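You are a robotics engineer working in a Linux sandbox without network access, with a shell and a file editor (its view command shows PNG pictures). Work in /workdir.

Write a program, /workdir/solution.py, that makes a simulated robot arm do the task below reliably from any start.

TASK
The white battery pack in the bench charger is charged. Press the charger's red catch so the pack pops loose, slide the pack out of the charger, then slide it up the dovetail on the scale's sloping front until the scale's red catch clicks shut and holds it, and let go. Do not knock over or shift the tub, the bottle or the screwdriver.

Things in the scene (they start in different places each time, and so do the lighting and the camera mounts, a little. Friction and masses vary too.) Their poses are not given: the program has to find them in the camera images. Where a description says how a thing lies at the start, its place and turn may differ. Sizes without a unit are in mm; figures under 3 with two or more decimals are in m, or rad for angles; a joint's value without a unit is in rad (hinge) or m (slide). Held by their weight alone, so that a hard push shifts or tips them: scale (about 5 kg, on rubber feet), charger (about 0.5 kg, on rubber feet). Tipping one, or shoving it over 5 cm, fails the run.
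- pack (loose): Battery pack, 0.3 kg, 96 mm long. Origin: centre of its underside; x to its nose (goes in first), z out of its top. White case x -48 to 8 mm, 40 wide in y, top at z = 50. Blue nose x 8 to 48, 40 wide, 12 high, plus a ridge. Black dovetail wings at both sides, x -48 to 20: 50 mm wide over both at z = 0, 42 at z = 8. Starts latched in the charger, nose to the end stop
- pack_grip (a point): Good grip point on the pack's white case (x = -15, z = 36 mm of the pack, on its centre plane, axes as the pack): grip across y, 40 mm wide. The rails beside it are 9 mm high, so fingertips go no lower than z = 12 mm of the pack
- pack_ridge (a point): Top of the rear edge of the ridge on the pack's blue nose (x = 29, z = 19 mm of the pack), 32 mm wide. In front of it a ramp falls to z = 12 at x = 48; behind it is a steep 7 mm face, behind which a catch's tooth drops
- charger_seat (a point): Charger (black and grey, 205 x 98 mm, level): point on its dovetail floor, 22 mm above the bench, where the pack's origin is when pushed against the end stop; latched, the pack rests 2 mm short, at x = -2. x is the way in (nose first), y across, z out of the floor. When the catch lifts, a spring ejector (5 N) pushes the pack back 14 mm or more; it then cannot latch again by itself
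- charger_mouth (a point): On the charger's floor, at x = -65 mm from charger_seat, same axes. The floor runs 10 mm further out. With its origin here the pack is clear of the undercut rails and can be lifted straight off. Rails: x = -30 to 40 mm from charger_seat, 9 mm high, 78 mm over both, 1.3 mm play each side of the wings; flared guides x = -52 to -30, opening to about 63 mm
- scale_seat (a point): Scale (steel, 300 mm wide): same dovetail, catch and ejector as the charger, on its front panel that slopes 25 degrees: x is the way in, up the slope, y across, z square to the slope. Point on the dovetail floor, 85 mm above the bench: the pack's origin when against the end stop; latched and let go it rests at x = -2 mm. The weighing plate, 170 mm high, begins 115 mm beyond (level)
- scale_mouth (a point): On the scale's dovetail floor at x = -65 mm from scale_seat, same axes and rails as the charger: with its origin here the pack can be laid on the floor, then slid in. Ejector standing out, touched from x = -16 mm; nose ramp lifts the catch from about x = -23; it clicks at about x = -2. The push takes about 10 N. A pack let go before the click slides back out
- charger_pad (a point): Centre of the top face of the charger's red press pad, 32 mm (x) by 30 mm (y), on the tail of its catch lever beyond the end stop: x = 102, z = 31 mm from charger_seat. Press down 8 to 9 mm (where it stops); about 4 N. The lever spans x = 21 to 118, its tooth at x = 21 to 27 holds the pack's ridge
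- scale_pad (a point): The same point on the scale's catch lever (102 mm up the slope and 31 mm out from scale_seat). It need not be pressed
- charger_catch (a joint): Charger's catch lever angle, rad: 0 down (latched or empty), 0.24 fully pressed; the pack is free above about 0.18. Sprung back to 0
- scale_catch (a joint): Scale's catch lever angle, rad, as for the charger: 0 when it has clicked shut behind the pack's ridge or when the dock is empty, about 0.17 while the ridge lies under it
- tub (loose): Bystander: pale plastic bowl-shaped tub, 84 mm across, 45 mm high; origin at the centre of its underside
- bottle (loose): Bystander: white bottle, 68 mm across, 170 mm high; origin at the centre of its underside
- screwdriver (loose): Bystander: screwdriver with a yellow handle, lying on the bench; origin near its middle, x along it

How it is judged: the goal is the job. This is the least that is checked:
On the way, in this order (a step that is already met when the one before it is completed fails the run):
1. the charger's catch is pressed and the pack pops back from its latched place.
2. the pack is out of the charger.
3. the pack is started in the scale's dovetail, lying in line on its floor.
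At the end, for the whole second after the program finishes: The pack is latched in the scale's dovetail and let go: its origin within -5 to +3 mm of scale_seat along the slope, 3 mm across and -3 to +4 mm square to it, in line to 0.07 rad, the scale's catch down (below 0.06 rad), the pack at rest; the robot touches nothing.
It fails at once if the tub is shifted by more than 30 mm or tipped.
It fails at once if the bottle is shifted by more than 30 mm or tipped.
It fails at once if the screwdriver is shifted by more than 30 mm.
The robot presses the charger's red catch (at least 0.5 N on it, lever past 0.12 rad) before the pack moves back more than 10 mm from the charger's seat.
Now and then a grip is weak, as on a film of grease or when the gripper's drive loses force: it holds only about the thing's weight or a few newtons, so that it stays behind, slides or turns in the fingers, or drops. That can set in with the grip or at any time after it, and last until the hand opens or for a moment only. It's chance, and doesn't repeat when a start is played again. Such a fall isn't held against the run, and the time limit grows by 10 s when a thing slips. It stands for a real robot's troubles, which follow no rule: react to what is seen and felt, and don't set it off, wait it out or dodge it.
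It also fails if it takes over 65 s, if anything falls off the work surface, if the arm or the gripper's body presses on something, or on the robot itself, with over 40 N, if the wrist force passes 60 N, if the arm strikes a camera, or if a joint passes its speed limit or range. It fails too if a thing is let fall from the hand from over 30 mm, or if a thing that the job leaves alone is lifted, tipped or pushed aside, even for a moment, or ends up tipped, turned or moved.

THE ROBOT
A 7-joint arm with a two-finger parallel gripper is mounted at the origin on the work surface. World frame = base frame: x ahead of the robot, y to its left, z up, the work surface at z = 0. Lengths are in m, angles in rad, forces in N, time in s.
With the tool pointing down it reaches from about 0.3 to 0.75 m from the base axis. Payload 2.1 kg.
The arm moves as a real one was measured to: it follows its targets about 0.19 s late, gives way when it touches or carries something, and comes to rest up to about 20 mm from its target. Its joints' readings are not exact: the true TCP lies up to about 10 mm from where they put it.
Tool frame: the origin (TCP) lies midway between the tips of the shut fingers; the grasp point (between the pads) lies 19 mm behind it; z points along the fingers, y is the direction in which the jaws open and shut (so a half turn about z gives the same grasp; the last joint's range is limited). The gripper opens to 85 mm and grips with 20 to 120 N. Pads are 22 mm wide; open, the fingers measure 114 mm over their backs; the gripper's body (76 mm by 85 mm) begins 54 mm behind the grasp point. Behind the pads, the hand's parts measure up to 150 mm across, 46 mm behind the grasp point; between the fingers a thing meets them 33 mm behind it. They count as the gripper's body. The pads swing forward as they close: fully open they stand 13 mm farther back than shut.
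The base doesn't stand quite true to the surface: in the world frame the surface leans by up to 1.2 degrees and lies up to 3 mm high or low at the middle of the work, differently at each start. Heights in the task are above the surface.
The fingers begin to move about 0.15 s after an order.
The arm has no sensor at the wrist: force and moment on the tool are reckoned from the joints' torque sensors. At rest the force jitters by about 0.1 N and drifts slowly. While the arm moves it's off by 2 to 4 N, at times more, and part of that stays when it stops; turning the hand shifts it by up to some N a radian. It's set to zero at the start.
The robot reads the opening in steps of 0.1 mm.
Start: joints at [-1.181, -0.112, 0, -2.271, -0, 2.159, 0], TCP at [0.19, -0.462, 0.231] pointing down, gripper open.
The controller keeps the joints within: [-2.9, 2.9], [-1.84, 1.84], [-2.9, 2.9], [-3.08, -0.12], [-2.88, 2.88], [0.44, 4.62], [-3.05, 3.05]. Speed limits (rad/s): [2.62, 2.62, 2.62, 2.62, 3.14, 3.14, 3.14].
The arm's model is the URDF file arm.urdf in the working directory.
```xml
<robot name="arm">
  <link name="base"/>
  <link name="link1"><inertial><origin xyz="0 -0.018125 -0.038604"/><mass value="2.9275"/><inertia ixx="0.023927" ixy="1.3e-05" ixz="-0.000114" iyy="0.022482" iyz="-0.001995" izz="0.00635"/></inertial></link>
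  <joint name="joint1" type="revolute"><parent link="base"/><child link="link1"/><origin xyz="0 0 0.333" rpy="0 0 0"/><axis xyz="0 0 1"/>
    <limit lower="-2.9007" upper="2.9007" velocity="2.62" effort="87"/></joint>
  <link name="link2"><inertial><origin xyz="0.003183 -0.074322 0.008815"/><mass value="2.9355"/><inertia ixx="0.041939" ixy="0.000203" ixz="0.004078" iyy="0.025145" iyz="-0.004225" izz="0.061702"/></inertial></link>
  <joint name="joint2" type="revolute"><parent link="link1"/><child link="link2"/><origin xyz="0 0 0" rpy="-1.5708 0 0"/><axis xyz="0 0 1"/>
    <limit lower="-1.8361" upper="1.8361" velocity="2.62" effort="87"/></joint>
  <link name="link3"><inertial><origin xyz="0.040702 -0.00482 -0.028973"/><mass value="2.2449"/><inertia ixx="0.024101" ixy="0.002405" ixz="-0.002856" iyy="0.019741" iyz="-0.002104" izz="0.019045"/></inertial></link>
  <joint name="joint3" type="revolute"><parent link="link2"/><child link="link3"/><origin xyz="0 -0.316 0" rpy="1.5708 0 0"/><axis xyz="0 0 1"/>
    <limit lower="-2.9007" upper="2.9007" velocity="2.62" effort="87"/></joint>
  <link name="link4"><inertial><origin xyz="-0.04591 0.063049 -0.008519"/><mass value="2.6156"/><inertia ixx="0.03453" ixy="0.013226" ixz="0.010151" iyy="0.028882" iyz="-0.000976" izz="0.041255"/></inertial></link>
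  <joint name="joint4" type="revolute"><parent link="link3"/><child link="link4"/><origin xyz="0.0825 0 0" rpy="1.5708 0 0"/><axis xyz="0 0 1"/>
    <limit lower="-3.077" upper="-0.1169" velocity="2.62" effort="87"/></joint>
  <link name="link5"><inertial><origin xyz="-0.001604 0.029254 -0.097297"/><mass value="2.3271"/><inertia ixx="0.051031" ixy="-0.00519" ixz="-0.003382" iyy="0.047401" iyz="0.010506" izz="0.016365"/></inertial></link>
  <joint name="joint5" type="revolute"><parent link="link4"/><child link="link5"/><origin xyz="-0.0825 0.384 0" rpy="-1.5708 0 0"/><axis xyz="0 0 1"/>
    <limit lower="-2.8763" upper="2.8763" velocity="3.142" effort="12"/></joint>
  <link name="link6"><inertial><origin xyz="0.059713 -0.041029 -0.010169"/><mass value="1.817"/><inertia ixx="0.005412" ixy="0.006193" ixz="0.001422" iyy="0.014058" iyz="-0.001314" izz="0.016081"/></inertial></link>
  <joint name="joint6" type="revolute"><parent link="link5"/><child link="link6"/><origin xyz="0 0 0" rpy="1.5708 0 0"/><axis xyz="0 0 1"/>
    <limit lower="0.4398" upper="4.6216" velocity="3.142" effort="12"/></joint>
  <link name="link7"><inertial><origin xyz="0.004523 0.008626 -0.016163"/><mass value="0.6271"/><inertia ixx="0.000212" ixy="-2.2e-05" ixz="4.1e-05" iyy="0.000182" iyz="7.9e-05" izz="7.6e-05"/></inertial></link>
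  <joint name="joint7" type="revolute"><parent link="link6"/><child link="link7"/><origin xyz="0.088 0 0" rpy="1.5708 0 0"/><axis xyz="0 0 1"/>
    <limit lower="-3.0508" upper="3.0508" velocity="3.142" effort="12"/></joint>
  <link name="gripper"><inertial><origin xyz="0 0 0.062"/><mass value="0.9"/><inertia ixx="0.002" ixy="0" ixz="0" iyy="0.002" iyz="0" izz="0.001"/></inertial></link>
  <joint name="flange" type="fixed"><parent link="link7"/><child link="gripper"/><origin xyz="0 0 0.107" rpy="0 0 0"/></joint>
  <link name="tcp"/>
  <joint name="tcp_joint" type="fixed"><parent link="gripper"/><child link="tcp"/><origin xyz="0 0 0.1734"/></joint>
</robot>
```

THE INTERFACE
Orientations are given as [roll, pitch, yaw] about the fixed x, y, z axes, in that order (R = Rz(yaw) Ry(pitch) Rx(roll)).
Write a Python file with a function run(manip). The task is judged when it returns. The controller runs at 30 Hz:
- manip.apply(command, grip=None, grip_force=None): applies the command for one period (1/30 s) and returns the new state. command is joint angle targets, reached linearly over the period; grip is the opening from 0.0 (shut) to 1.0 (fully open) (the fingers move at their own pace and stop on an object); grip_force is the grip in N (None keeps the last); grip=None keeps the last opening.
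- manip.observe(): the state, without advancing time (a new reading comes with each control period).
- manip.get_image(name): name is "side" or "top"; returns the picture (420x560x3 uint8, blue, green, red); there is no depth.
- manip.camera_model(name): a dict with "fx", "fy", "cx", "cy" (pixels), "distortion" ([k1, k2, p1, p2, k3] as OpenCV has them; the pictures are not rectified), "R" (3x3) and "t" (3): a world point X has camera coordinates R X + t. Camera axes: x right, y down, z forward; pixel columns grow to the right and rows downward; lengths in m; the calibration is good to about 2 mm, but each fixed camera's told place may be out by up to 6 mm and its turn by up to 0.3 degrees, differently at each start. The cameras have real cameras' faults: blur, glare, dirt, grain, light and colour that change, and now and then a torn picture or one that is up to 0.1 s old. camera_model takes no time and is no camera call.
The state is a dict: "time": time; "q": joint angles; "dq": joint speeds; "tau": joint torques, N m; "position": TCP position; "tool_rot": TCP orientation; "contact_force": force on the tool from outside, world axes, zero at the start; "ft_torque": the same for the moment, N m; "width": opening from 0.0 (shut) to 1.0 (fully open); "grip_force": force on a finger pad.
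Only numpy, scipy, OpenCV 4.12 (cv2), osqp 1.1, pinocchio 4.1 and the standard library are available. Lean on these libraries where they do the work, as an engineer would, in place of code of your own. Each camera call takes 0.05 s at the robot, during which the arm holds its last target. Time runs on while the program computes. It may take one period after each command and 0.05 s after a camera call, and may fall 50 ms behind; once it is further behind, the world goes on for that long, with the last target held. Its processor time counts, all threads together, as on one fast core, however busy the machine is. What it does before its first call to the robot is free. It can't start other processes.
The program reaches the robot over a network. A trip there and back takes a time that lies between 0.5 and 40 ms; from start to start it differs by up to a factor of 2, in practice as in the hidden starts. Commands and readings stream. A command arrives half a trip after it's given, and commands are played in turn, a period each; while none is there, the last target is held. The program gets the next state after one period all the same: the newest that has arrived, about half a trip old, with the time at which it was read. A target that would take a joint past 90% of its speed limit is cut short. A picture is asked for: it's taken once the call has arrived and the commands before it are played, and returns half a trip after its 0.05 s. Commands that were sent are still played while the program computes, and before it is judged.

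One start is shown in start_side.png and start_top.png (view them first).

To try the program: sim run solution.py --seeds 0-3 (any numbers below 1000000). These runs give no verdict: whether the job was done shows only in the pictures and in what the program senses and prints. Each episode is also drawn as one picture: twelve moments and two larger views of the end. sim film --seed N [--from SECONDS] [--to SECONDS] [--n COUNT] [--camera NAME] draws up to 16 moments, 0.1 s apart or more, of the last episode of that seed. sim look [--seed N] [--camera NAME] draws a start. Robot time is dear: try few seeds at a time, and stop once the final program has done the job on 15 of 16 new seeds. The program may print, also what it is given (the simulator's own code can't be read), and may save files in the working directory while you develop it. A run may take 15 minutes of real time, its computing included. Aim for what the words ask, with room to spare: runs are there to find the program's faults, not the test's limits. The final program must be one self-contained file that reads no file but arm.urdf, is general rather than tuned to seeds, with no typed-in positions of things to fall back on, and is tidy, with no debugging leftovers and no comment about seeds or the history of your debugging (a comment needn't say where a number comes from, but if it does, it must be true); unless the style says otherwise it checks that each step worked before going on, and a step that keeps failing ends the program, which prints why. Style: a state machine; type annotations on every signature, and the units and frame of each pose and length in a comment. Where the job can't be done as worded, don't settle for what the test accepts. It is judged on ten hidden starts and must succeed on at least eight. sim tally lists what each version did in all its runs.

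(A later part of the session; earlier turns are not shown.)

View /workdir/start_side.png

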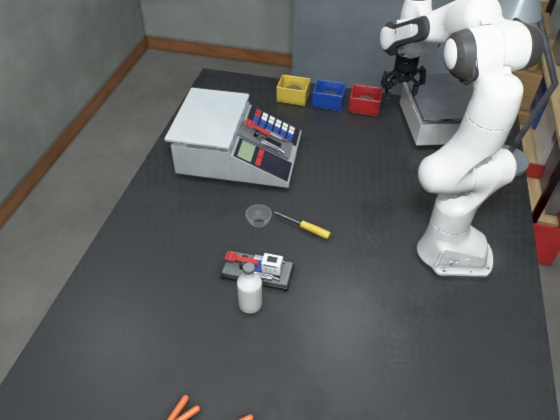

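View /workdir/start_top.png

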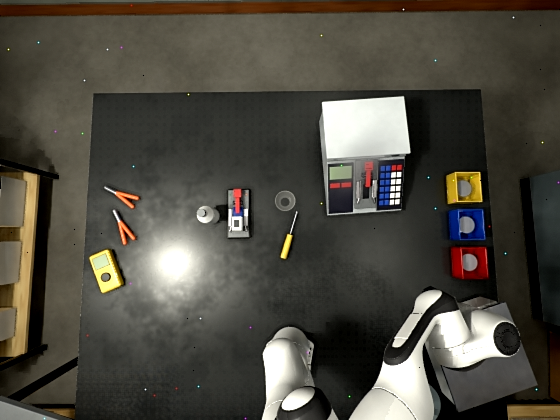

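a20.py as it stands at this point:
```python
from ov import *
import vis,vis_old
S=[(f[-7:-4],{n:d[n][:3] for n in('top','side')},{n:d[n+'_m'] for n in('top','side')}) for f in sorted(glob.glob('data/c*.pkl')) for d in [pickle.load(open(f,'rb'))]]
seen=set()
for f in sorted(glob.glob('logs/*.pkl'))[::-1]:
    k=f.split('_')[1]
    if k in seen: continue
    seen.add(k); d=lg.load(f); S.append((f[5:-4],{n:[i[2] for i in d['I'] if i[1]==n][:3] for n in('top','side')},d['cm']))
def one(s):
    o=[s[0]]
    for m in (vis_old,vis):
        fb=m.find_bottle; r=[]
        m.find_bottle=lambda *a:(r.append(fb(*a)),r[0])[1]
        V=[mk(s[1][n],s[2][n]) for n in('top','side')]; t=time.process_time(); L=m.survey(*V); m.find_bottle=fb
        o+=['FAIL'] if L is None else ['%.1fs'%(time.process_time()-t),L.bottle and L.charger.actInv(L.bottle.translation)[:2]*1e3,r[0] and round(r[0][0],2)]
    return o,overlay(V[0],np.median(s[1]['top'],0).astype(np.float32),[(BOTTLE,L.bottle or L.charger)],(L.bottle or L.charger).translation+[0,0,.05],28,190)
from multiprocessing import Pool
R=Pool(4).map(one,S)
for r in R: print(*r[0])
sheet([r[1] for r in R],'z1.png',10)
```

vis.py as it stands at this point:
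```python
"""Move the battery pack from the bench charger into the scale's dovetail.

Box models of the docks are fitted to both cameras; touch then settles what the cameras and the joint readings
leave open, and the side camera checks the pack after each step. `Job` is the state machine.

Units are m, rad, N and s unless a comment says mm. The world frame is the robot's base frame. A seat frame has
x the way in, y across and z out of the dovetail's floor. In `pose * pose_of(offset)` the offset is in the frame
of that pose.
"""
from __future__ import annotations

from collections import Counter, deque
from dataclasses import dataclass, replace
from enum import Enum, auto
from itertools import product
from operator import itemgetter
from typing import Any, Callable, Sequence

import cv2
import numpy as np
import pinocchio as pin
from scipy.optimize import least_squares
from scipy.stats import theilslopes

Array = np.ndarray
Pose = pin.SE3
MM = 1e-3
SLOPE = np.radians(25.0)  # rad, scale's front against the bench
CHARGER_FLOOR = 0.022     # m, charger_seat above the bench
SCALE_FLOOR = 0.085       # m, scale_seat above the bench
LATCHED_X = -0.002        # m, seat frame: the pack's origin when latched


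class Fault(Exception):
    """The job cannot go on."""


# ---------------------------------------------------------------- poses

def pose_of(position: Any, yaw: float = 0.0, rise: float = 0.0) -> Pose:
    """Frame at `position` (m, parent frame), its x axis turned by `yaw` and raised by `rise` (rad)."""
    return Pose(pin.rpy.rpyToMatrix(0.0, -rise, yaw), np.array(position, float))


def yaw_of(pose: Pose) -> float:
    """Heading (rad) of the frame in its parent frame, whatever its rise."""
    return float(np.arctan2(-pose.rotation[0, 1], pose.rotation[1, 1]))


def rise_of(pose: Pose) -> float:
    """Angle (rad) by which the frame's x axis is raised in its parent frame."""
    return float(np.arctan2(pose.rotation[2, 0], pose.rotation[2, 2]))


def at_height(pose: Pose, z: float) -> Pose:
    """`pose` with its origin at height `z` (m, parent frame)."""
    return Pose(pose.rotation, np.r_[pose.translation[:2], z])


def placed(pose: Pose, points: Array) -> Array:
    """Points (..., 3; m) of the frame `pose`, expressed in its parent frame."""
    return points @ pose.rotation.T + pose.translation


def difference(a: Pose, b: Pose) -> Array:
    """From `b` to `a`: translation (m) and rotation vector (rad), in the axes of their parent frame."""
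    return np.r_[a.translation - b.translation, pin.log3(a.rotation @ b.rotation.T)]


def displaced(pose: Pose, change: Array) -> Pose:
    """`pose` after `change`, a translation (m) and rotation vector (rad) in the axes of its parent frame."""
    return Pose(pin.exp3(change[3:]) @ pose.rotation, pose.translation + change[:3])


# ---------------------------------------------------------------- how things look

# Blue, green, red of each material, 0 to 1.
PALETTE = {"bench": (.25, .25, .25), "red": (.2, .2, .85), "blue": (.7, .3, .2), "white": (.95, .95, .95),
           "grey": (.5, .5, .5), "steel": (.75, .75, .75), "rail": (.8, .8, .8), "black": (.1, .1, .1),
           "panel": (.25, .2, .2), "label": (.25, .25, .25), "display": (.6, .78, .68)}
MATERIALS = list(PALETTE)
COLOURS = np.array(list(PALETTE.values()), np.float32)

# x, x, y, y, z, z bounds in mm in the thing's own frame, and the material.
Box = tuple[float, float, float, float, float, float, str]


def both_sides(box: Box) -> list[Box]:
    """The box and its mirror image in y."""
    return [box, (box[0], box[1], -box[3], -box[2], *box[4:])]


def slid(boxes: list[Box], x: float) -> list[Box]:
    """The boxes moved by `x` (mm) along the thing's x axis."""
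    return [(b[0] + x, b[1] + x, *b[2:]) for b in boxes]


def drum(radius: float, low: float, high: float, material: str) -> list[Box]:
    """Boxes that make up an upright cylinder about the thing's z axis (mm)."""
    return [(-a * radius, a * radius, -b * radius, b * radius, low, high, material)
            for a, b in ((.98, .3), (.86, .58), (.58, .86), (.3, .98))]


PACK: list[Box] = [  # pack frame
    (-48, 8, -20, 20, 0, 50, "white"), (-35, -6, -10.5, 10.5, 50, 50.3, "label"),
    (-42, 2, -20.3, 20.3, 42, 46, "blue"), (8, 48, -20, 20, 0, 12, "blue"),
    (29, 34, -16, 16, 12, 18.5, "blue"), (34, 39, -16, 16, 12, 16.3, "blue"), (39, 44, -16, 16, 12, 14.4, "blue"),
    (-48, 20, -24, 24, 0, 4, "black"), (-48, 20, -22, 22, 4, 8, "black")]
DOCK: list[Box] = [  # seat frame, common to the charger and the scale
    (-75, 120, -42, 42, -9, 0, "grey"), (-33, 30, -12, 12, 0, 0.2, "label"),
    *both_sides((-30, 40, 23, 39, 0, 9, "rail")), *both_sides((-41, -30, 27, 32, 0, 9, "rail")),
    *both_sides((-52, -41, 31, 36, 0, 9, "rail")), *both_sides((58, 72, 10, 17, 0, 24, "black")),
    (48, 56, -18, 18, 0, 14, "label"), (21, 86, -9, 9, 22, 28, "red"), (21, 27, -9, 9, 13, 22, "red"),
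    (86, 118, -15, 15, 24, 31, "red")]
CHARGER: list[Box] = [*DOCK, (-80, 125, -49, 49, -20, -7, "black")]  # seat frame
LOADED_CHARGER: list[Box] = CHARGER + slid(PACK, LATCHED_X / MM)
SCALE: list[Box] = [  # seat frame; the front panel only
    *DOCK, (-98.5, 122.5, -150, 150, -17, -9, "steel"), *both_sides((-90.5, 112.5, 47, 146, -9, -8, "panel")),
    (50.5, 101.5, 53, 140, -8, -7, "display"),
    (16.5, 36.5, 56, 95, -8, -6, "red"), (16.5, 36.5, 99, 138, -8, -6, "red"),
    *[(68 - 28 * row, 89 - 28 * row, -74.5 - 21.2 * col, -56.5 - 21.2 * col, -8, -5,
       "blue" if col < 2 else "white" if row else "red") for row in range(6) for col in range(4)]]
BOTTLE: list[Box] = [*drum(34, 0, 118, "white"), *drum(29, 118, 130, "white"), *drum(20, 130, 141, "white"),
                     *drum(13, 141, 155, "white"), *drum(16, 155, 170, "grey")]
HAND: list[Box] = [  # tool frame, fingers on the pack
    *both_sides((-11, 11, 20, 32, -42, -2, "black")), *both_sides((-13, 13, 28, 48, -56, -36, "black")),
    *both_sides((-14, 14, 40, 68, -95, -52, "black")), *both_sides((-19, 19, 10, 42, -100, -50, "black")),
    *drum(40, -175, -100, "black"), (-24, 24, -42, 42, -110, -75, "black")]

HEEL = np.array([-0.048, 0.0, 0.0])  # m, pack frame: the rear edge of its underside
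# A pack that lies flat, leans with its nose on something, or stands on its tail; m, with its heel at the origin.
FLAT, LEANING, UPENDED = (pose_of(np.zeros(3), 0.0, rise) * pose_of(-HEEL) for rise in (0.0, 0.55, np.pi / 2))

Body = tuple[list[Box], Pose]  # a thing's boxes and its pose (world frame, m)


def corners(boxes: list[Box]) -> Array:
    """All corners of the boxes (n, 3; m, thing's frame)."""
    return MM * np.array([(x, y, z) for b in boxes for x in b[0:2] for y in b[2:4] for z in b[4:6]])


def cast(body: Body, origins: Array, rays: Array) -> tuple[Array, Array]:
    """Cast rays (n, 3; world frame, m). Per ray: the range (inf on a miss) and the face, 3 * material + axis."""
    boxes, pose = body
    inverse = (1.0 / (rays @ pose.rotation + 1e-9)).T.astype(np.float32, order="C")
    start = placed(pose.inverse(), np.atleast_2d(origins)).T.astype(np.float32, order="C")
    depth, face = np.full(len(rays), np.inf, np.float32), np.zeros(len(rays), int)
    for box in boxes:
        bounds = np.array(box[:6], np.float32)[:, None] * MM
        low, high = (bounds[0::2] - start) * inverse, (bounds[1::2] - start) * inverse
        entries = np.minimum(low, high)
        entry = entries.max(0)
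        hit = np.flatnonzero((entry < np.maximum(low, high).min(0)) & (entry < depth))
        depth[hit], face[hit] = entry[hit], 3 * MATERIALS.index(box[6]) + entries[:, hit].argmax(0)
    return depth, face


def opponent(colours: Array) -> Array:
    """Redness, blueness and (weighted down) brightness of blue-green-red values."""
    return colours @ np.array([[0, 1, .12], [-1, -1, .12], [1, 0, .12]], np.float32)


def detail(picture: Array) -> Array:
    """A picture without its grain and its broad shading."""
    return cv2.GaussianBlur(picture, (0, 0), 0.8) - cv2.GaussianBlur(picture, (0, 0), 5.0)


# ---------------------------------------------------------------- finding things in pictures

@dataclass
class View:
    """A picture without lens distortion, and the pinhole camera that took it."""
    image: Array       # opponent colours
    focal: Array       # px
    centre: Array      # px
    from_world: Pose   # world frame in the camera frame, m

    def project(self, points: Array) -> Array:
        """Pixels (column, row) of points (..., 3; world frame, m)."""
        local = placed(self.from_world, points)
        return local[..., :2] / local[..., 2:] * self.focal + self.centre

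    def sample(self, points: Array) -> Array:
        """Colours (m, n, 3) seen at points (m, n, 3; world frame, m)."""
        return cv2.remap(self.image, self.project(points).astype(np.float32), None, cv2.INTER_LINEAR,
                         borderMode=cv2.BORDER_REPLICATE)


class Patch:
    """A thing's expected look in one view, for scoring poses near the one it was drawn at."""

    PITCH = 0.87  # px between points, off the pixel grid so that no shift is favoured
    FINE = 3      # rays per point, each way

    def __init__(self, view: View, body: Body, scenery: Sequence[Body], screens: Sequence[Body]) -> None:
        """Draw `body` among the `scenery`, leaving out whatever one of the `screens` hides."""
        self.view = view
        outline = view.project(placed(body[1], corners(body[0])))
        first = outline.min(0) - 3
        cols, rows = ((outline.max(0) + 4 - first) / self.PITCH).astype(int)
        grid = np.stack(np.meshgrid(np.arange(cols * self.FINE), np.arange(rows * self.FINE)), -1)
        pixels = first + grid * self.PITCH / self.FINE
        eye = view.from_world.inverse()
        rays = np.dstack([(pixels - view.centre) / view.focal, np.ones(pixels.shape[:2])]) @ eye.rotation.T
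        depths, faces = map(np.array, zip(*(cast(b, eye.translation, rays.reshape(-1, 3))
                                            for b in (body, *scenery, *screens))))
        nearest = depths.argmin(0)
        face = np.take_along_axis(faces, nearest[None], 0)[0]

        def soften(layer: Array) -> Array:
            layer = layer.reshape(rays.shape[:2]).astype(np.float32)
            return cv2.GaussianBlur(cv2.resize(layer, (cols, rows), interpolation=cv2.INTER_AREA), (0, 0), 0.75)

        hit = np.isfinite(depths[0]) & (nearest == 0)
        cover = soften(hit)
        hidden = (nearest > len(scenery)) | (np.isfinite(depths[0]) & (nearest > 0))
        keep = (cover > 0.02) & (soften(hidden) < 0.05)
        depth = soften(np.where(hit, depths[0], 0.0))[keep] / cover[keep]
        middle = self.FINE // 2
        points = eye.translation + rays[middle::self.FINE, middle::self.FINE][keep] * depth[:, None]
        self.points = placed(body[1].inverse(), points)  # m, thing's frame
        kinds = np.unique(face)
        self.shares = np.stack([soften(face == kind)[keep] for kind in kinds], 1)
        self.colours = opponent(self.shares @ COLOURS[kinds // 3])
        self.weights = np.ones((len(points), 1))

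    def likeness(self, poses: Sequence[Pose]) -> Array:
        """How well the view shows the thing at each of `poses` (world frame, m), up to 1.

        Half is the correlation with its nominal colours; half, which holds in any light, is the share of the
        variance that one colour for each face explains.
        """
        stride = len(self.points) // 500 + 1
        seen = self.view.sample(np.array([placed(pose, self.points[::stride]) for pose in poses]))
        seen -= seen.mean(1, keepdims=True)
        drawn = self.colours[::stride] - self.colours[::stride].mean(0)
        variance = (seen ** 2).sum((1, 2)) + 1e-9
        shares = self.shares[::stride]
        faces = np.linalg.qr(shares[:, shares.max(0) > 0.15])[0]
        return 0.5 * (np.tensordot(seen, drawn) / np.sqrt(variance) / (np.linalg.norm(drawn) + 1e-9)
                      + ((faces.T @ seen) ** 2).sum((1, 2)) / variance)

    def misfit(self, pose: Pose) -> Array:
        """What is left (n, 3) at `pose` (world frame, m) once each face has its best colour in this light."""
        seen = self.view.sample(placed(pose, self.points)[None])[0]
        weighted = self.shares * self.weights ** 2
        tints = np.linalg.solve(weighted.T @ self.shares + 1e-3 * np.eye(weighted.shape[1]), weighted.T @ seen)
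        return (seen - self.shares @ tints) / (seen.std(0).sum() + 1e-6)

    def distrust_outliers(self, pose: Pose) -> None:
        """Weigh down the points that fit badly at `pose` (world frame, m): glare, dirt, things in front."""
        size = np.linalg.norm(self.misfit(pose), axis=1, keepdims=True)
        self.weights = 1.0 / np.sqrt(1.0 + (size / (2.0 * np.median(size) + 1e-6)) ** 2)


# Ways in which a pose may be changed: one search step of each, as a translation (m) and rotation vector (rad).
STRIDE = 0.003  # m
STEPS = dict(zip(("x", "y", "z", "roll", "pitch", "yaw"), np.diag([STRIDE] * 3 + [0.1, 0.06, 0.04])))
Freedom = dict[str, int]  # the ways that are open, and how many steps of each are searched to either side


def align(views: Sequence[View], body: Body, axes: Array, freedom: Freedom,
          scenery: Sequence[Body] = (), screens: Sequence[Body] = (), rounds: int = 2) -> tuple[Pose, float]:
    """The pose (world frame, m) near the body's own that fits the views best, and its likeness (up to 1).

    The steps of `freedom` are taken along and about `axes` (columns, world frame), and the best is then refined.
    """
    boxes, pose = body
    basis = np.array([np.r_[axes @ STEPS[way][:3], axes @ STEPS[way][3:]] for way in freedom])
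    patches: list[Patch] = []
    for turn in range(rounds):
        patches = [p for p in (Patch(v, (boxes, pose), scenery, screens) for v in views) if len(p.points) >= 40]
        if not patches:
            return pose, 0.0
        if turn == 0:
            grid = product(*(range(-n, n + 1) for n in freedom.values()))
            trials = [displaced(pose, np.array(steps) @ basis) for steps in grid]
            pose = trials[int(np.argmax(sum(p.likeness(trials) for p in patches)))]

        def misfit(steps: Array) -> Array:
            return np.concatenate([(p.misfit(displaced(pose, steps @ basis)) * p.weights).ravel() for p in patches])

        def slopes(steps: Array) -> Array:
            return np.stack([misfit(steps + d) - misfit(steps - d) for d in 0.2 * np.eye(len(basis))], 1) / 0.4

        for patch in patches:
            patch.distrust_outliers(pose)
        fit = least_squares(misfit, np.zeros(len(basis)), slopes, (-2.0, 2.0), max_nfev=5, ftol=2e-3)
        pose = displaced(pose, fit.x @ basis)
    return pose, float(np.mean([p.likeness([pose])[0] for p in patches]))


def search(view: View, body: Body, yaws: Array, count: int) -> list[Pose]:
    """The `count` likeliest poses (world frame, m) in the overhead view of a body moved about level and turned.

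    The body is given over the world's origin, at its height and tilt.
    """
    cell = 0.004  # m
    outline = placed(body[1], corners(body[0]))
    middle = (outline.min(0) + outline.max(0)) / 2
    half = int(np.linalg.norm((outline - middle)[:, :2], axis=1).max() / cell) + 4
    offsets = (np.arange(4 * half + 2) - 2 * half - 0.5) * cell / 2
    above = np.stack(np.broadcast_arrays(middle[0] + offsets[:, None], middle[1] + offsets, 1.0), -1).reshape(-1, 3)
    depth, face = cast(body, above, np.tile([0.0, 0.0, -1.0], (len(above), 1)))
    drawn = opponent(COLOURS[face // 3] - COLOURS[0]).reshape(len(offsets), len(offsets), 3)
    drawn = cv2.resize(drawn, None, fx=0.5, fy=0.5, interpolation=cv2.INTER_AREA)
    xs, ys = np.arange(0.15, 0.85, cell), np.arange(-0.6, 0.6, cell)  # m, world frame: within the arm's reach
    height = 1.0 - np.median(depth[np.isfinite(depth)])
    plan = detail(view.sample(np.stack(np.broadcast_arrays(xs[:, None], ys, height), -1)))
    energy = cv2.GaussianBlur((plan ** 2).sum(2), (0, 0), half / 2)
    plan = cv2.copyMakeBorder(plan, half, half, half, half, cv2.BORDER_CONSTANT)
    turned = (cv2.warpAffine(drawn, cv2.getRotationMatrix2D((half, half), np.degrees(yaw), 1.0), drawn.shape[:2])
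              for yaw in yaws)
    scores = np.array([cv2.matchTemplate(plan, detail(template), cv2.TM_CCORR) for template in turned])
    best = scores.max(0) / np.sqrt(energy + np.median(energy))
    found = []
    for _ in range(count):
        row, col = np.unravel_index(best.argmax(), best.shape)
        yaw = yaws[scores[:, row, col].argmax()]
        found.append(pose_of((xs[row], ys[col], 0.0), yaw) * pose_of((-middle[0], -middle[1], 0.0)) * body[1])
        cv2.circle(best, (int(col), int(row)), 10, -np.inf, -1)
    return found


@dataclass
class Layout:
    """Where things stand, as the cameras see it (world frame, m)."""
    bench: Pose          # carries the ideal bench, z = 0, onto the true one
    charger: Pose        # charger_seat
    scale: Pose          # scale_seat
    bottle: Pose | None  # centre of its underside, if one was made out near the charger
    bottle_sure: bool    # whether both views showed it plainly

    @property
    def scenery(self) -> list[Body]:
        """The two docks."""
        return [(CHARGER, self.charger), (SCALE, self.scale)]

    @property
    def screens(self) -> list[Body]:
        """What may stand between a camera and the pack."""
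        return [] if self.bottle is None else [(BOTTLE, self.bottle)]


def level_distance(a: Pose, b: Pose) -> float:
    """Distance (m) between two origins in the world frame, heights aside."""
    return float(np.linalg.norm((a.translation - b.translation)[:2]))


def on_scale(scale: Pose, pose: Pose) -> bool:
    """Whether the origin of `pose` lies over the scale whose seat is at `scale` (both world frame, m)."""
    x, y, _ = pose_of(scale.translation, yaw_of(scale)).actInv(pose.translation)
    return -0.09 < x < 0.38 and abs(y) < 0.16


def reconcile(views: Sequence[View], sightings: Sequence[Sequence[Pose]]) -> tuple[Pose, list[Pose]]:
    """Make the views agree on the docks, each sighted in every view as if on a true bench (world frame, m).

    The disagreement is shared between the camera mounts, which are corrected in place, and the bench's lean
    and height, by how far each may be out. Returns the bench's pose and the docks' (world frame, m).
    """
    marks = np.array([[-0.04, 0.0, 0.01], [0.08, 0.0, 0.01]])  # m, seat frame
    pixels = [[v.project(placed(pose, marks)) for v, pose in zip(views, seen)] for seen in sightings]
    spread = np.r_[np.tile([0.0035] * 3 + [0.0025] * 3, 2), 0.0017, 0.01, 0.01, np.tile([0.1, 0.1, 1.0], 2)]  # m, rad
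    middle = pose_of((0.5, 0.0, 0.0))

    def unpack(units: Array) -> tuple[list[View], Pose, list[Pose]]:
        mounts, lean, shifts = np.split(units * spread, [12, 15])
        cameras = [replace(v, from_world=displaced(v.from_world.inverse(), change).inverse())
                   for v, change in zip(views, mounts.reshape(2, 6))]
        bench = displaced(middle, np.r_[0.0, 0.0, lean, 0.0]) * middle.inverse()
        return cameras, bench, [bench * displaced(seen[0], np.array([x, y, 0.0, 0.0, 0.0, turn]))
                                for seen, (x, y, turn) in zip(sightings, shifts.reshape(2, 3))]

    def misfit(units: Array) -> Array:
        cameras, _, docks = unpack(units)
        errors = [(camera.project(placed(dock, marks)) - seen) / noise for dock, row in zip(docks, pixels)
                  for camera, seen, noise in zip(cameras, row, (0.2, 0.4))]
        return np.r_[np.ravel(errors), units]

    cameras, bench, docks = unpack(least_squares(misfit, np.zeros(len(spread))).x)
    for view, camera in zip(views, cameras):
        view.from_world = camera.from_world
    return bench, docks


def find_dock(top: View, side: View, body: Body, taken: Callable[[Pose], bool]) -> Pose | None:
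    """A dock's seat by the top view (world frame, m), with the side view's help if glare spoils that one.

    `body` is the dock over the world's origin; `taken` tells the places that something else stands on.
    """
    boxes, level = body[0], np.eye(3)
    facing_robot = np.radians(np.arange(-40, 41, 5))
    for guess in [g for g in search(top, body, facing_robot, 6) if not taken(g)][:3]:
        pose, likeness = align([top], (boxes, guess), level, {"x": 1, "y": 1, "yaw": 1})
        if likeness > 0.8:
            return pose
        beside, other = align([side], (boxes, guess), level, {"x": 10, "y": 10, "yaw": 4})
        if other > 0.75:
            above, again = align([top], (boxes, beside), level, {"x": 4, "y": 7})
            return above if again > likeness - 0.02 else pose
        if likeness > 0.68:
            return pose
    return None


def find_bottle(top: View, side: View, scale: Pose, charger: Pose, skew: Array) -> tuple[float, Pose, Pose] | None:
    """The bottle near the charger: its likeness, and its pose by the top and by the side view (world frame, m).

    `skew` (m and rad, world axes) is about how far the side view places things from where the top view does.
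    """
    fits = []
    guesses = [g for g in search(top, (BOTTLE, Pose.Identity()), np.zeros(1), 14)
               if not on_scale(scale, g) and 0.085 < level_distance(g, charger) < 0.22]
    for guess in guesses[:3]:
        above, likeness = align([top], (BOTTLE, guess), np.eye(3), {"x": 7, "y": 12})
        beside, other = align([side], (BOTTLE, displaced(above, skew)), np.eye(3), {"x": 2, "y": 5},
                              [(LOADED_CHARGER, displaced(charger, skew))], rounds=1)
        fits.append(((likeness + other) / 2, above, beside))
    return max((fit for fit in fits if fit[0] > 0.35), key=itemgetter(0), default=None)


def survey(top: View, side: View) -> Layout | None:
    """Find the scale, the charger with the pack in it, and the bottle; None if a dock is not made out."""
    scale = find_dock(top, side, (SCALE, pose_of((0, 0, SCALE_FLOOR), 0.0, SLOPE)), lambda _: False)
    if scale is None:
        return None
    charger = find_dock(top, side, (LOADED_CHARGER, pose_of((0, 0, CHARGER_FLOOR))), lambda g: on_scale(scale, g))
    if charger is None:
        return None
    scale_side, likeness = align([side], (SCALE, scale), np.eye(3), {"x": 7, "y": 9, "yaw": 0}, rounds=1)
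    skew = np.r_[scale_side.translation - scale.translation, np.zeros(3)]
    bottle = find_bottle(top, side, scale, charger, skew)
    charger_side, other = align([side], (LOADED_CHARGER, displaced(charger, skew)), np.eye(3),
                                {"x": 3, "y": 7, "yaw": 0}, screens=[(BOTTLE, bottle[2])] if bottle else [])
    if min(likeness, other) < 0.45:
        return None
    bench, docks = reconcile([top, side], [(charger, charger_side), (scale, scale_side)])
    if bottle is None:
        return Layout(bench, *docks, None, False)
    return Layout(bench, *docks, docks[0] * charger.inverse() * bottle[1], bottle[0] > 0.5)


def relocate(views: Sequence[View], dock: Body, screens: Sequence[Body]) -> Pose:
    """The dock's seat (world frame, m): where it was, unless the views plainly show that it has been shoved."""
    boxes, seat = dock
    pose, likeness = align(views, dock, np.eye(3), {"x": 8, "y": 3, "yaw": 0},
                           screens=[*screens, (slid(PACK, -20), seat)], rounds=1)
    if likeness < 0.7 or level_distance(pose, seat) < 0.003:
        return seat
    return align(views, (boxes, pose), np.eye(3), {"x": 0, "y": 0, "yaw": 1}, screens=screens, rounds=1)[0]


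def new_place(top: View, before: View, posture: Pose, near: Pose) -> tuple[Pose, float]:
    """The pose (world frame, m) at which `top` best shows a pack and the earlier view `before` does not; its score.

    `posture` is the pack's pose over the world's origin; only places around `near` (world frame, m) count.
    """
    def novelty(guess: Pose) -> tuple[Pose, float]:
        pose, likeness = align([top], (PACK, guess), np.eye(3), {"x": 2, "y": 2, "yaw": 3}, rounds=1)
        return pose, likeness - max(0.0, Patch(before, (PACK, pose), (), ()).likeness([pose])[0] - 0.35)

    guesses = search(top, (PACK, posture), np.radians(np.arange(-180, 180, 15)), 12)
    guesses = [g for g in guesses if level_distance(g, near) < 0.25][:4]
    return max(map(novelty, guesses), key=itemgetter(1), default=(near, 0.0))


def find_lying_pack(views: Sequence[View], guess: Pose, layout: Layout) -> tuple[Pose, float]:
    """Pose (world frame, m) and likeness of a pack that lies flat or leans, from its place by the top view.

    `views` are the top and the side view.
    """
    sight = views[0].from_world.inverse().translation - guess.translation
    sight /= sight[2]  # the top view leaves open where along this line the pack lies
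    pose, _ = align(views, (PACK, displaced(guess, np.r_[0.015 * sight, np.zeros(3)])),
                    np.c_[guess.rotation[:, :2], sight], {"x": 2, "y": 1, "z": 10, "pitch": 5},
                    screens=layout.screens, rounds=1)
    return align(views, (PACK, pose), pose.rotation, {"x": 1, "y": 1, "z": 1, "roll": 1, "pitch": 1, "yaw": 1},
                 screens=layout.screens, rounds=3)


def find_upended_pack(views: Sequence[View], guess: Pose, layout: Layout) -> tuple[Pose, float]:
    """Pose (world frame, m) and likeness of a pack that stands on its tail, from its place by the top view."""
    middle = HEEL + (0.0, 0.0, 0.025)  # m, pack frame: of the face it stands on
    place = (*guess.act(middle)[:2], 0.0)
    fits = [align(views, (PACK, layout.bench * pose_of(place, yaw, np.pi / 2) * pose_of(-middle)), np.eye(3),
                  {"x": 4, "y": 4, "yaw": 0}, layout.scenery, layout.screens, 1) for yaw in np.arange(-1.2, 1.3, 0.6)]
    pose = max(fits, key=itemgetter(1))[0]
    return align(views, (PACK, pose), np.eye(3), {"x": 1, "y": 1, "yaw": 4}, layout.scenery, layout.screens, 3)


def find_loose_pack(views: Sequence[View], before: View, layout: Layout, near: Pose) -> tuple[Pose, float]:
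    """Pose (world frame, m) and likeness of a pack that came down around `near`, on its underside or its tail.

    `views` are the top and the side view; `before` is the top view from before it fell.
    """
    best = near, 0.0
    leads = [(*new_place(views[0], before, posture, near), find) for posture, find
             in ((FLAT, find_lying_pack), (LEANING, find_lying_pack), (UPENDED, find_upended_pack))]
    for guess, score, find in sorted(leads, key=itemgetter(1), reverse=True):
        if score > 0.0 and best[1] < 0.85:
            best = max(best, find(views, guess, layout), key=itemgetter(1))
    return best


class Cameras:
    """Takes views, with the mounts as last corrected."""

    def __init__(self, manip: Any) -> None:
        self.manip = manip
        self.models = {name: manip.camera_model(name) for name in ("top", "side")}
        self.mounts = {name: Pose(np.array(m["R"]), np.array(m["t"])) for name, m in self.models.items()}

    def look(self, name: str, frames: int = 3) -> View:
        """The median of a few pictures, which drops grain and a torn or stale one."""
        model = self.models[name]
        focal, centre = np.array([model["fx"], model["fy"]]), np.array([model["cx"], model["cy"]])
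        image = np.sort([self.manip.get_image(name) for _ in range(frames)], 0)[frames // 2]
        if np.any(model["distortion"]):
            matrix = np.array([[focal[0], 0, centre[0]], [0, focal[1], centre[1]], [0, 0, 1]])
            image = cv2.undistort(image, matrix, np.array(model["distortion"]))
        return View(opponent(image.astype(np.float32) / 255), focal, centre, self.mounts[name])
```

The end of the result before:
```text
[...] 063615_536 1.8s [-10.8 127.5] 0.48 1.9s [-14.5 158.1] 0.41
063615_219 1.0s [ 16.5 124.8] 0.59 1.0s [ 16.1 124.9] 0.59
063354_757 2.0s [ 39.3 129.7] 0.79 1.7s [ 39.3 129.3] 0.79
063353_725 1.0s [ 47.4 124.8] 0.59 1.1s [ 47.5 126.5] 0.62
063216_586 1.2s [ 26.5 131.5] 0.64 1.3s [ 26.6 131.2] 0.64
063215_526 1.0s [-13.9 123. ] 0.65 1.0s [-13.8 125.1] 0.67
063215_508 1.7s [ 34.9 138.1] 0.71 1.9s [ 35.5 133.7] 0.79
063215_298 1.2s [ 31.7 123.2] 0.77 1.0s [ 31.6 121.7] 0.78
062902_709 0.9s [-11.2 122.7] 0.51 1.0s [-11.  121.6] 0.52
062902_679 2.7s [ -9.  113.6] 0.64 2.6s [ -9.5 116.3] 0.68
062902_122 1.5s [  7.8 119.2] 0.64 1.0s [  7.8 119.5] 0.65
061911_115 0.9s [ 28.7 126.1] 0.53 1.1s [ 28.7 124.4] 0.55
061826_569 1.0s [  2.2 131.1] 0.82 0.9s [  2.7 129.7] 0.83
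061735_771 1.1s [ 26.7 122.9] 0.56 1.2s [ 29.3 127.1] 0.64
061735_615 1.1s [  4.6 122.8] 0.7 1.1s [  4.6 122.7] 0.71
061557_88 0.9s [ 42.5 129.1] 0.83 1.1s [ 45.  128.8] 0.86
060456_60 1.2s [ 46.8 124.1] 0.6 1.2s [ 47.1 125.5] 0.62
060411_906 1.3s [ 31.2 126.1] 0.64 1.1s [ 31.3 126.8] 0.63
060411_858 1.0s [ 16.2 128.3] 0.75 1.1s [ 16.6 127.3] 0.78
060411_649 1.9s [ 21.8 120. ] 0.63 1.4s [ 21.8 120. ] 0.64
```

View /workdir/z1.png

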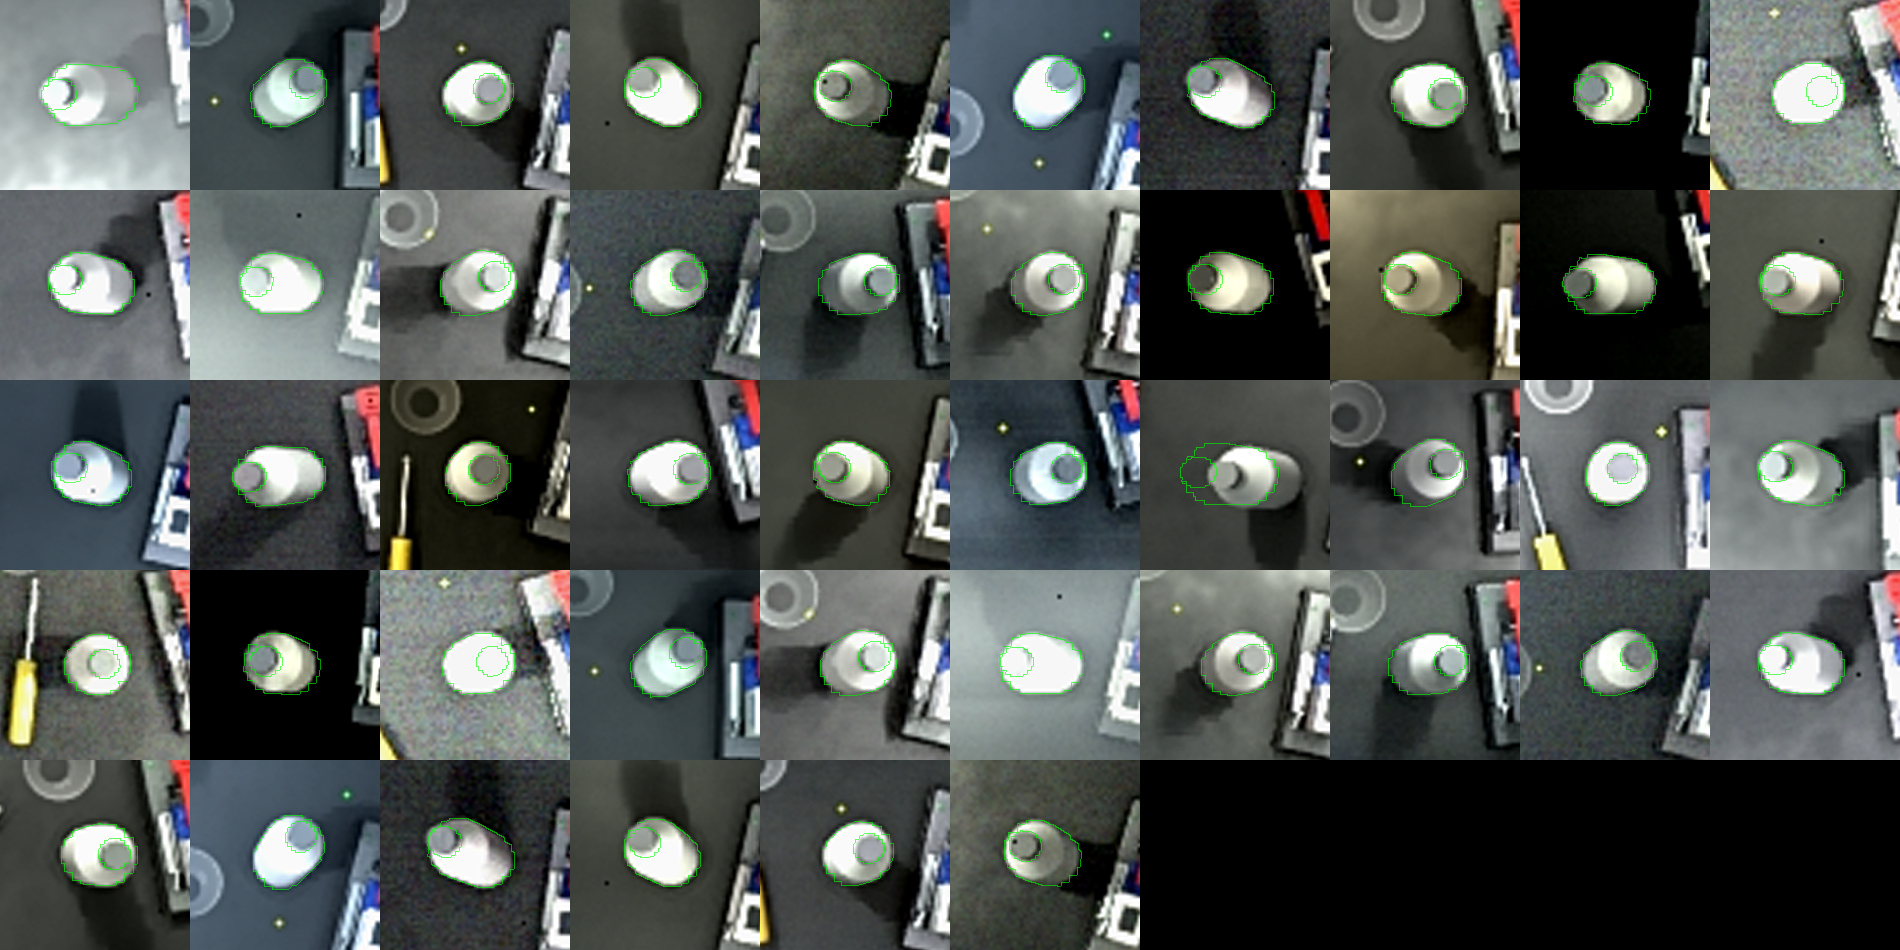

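```bash
cd /workdir; python3 - <<'E'
s=open('vis.py').read()
a='''        above, likeness = align([top], (BOTTLE, guess), np.eye(3), {"x": 7, "y": 12})
'''
assert a in s
s=s.replace(a,'''        rough, _ = align([top, aligned], (BOTTLE, guess), np.eye(3), {"x": 7, "y": 12}, rounds=1)
        above, likeness = align([top], (BOTTLE, rough), np.eye(3), {"x": 2, "y": 2}, rounds=1)
''')
a='''    fits = []
    guesses = [g for g in search(top, (BOTTLE'''
assert a in s
s=s.replace(a,'''    aligned = replace(side, from_world=side.from_world * pose_of(skew[:3]))
'''+a)
open('vis.py','w').write(s)
E
export OMP_NUM_THREADS=1 OPENBLAS_NUM_THREADS=1; python3 a20.py
```

View /workdir/z1.png

```text
854 1.1s [-31.5 124.8] 0.59 1.2s [-31.4 125.7] 0.58
142 0.9s [ 31.7 123.2] 0.77 0.9s [ 31.7 121.4] 0.78
805 0.9s [ 16.2 128.3] 0.74 0.9s [ 16.5 127.1] 0.77
210 1.0s [ 28.1 120.3] 0.54 1.1s [ 30.7 127.5] 0.63
395 0.9s [ 21.7 120. ] 0.63 1.1s [ 20.1 121.5] 0.66
097 0.9s [ 42.5 129.1] 0.83 0.9s [ 45.8 129. ] 0.86
357 1.2s [ 47.  123.8] 0.59 1.3s [ 47.4 125.9] 0.61
385 1.2s [  4.6 122.8] 0.71 1.1s [  4.6 122.7] 0.71
903 0.9s [-13.8 123.2] 0.65 1.1s [-13.6 125.5] 0.67
637 1.8s [ 35.1 138.3] 0.7 1.7s [ 35.5 133. ] 0.78
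668 0.8s [ 27. 123.] 0.56 1.0s [ 29.8 127.4] 0.63
701 1.5s [ -8.7 112.9] 0.65 1.4s [ -9.1 116.2] 0.68
702 0.9s [-11.2 122.6] 0.51 1.0s [-10.8 121.4] 0.52
850 0.8s [  2.1 131.1] 0.81 0.9s [  2.5 129.4] 0.83
304 0.9s [ 29.  125.8] 0.56 1.0s [ 28.7 123.9] 0.57
614 0.9s [  7.8 119.2] 0.65 0.9s [  7.8 119.6] 0.62
608 0.9s [-11.5  95.5] 0.36 1.0s [  0.7 118.1] 0.66
065524_952 1.0s [ 36.4 121.8] 0.59 1.2s [ 36.3 123.2] 0.61
065524_381 0.9s [-23.1 127.4] 0.53 0.9s [-22.  130.7] 0.55
065523_999 1.0s [-30.1 125.9] 0.49 1.1s [-30.5 127.2] 0.5
065523_859 1.1s [ 10.7 113.5] 0.63 1.1s [ 11.2 116.2] 0.64
064844_505 0.9s [ 35.  113.1] 0.57 1.1s [ 35.4 116.7] 0.6
064554_87 1.0s [-29.6 126.5] 0.76 1.4s [-29.8 126.5] 0.76
064554_590 1.0s [ -2.7 122.8] 0.76 1.1s [ -2.5 118.9] 0.78
064554_307 1.0s [  5.7 116.8] 0.59 1.6s [  6.4 118. ] 0.6
063615_993 0.9s [-18.1 127. ] 0.74 1.0s [-17.8 127.2] 0.74
063615_536 1.0s [-10.8 127.5] 0.48 1.0s [-12.  127.6] 0.49
063615_219 0.9s [ 16.5 124.8] 0.59 1.0s [ 16.1 124.9] 0.59
063354_757 1.7s [ 39.3 129.7] 0.79 1.8s [ 39.3 129.7] 0.79
063353_725 1.0s [ 47.4 124.8] 0.59 1.2s [ 47.9 126.7] 0.61
063216_586 1.1s [ 26.5 131.5] 0.64 1.0s [ 26.8 131.1] 0.66
063215_526 1.0s [-13.9 123. ] 0.65 1.0s [-13.7 125.3] 0.67
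063215_508 1.8s [ 34.9 138.1] 0.71 1.6s [ 35.6 133.4] 0.79
063215_298 0.9s [ 31.7 123.2] 0.77 1.0s [ 31.8 121.4] 0.78
062902_709 0.9s [-11.2 122.7] 0.51 1.1s [-10.8 121.4] 0.52
062902_679 1.6s [ -9.  113.6] 0.64 1.8s [ -9.4 116.1] 0.68
062902_122 1.0s [  7.8 119.2] 0.64 1.1s [  7.8 119.6] 0.61
061911_115 0.9s [ 28.7 126.1] 0.53 0.9s [ 28.4 123.9] 0.56
061826_569 0.9s [  2.2 131.1] 0.82 0.9s [  2.6 129.4] 0.83
061735_771 0.9s [ 26.7 122.9] 0.56 1.0s [ 29.6 127.4] 0.63
061735_615 0.9s [  4.6 122.8] 0.7 1.0s [  4.6 122.7] 0.71
061557_88 0.8s [ 42.5 129.1] 0.83 0.9s [ 45.9 129.1] 0.86
060456_60 0.9s [ 46.8 124.1] 0.6 0.9s [ 47.2 126.1] 0.61
060411_906 1.0s [ 31.2 126.1] 0.64 1.0s [ 31.1 126.7] 0.63
060411_858 0.9s [ 16.2 128.3] 0.75 0.9s [ 16.6 127.2] 0.77
060411_649 1.0s [ 21.8 120. ] 0.63 1.1s [ 20.3 121.4] 0.66
```

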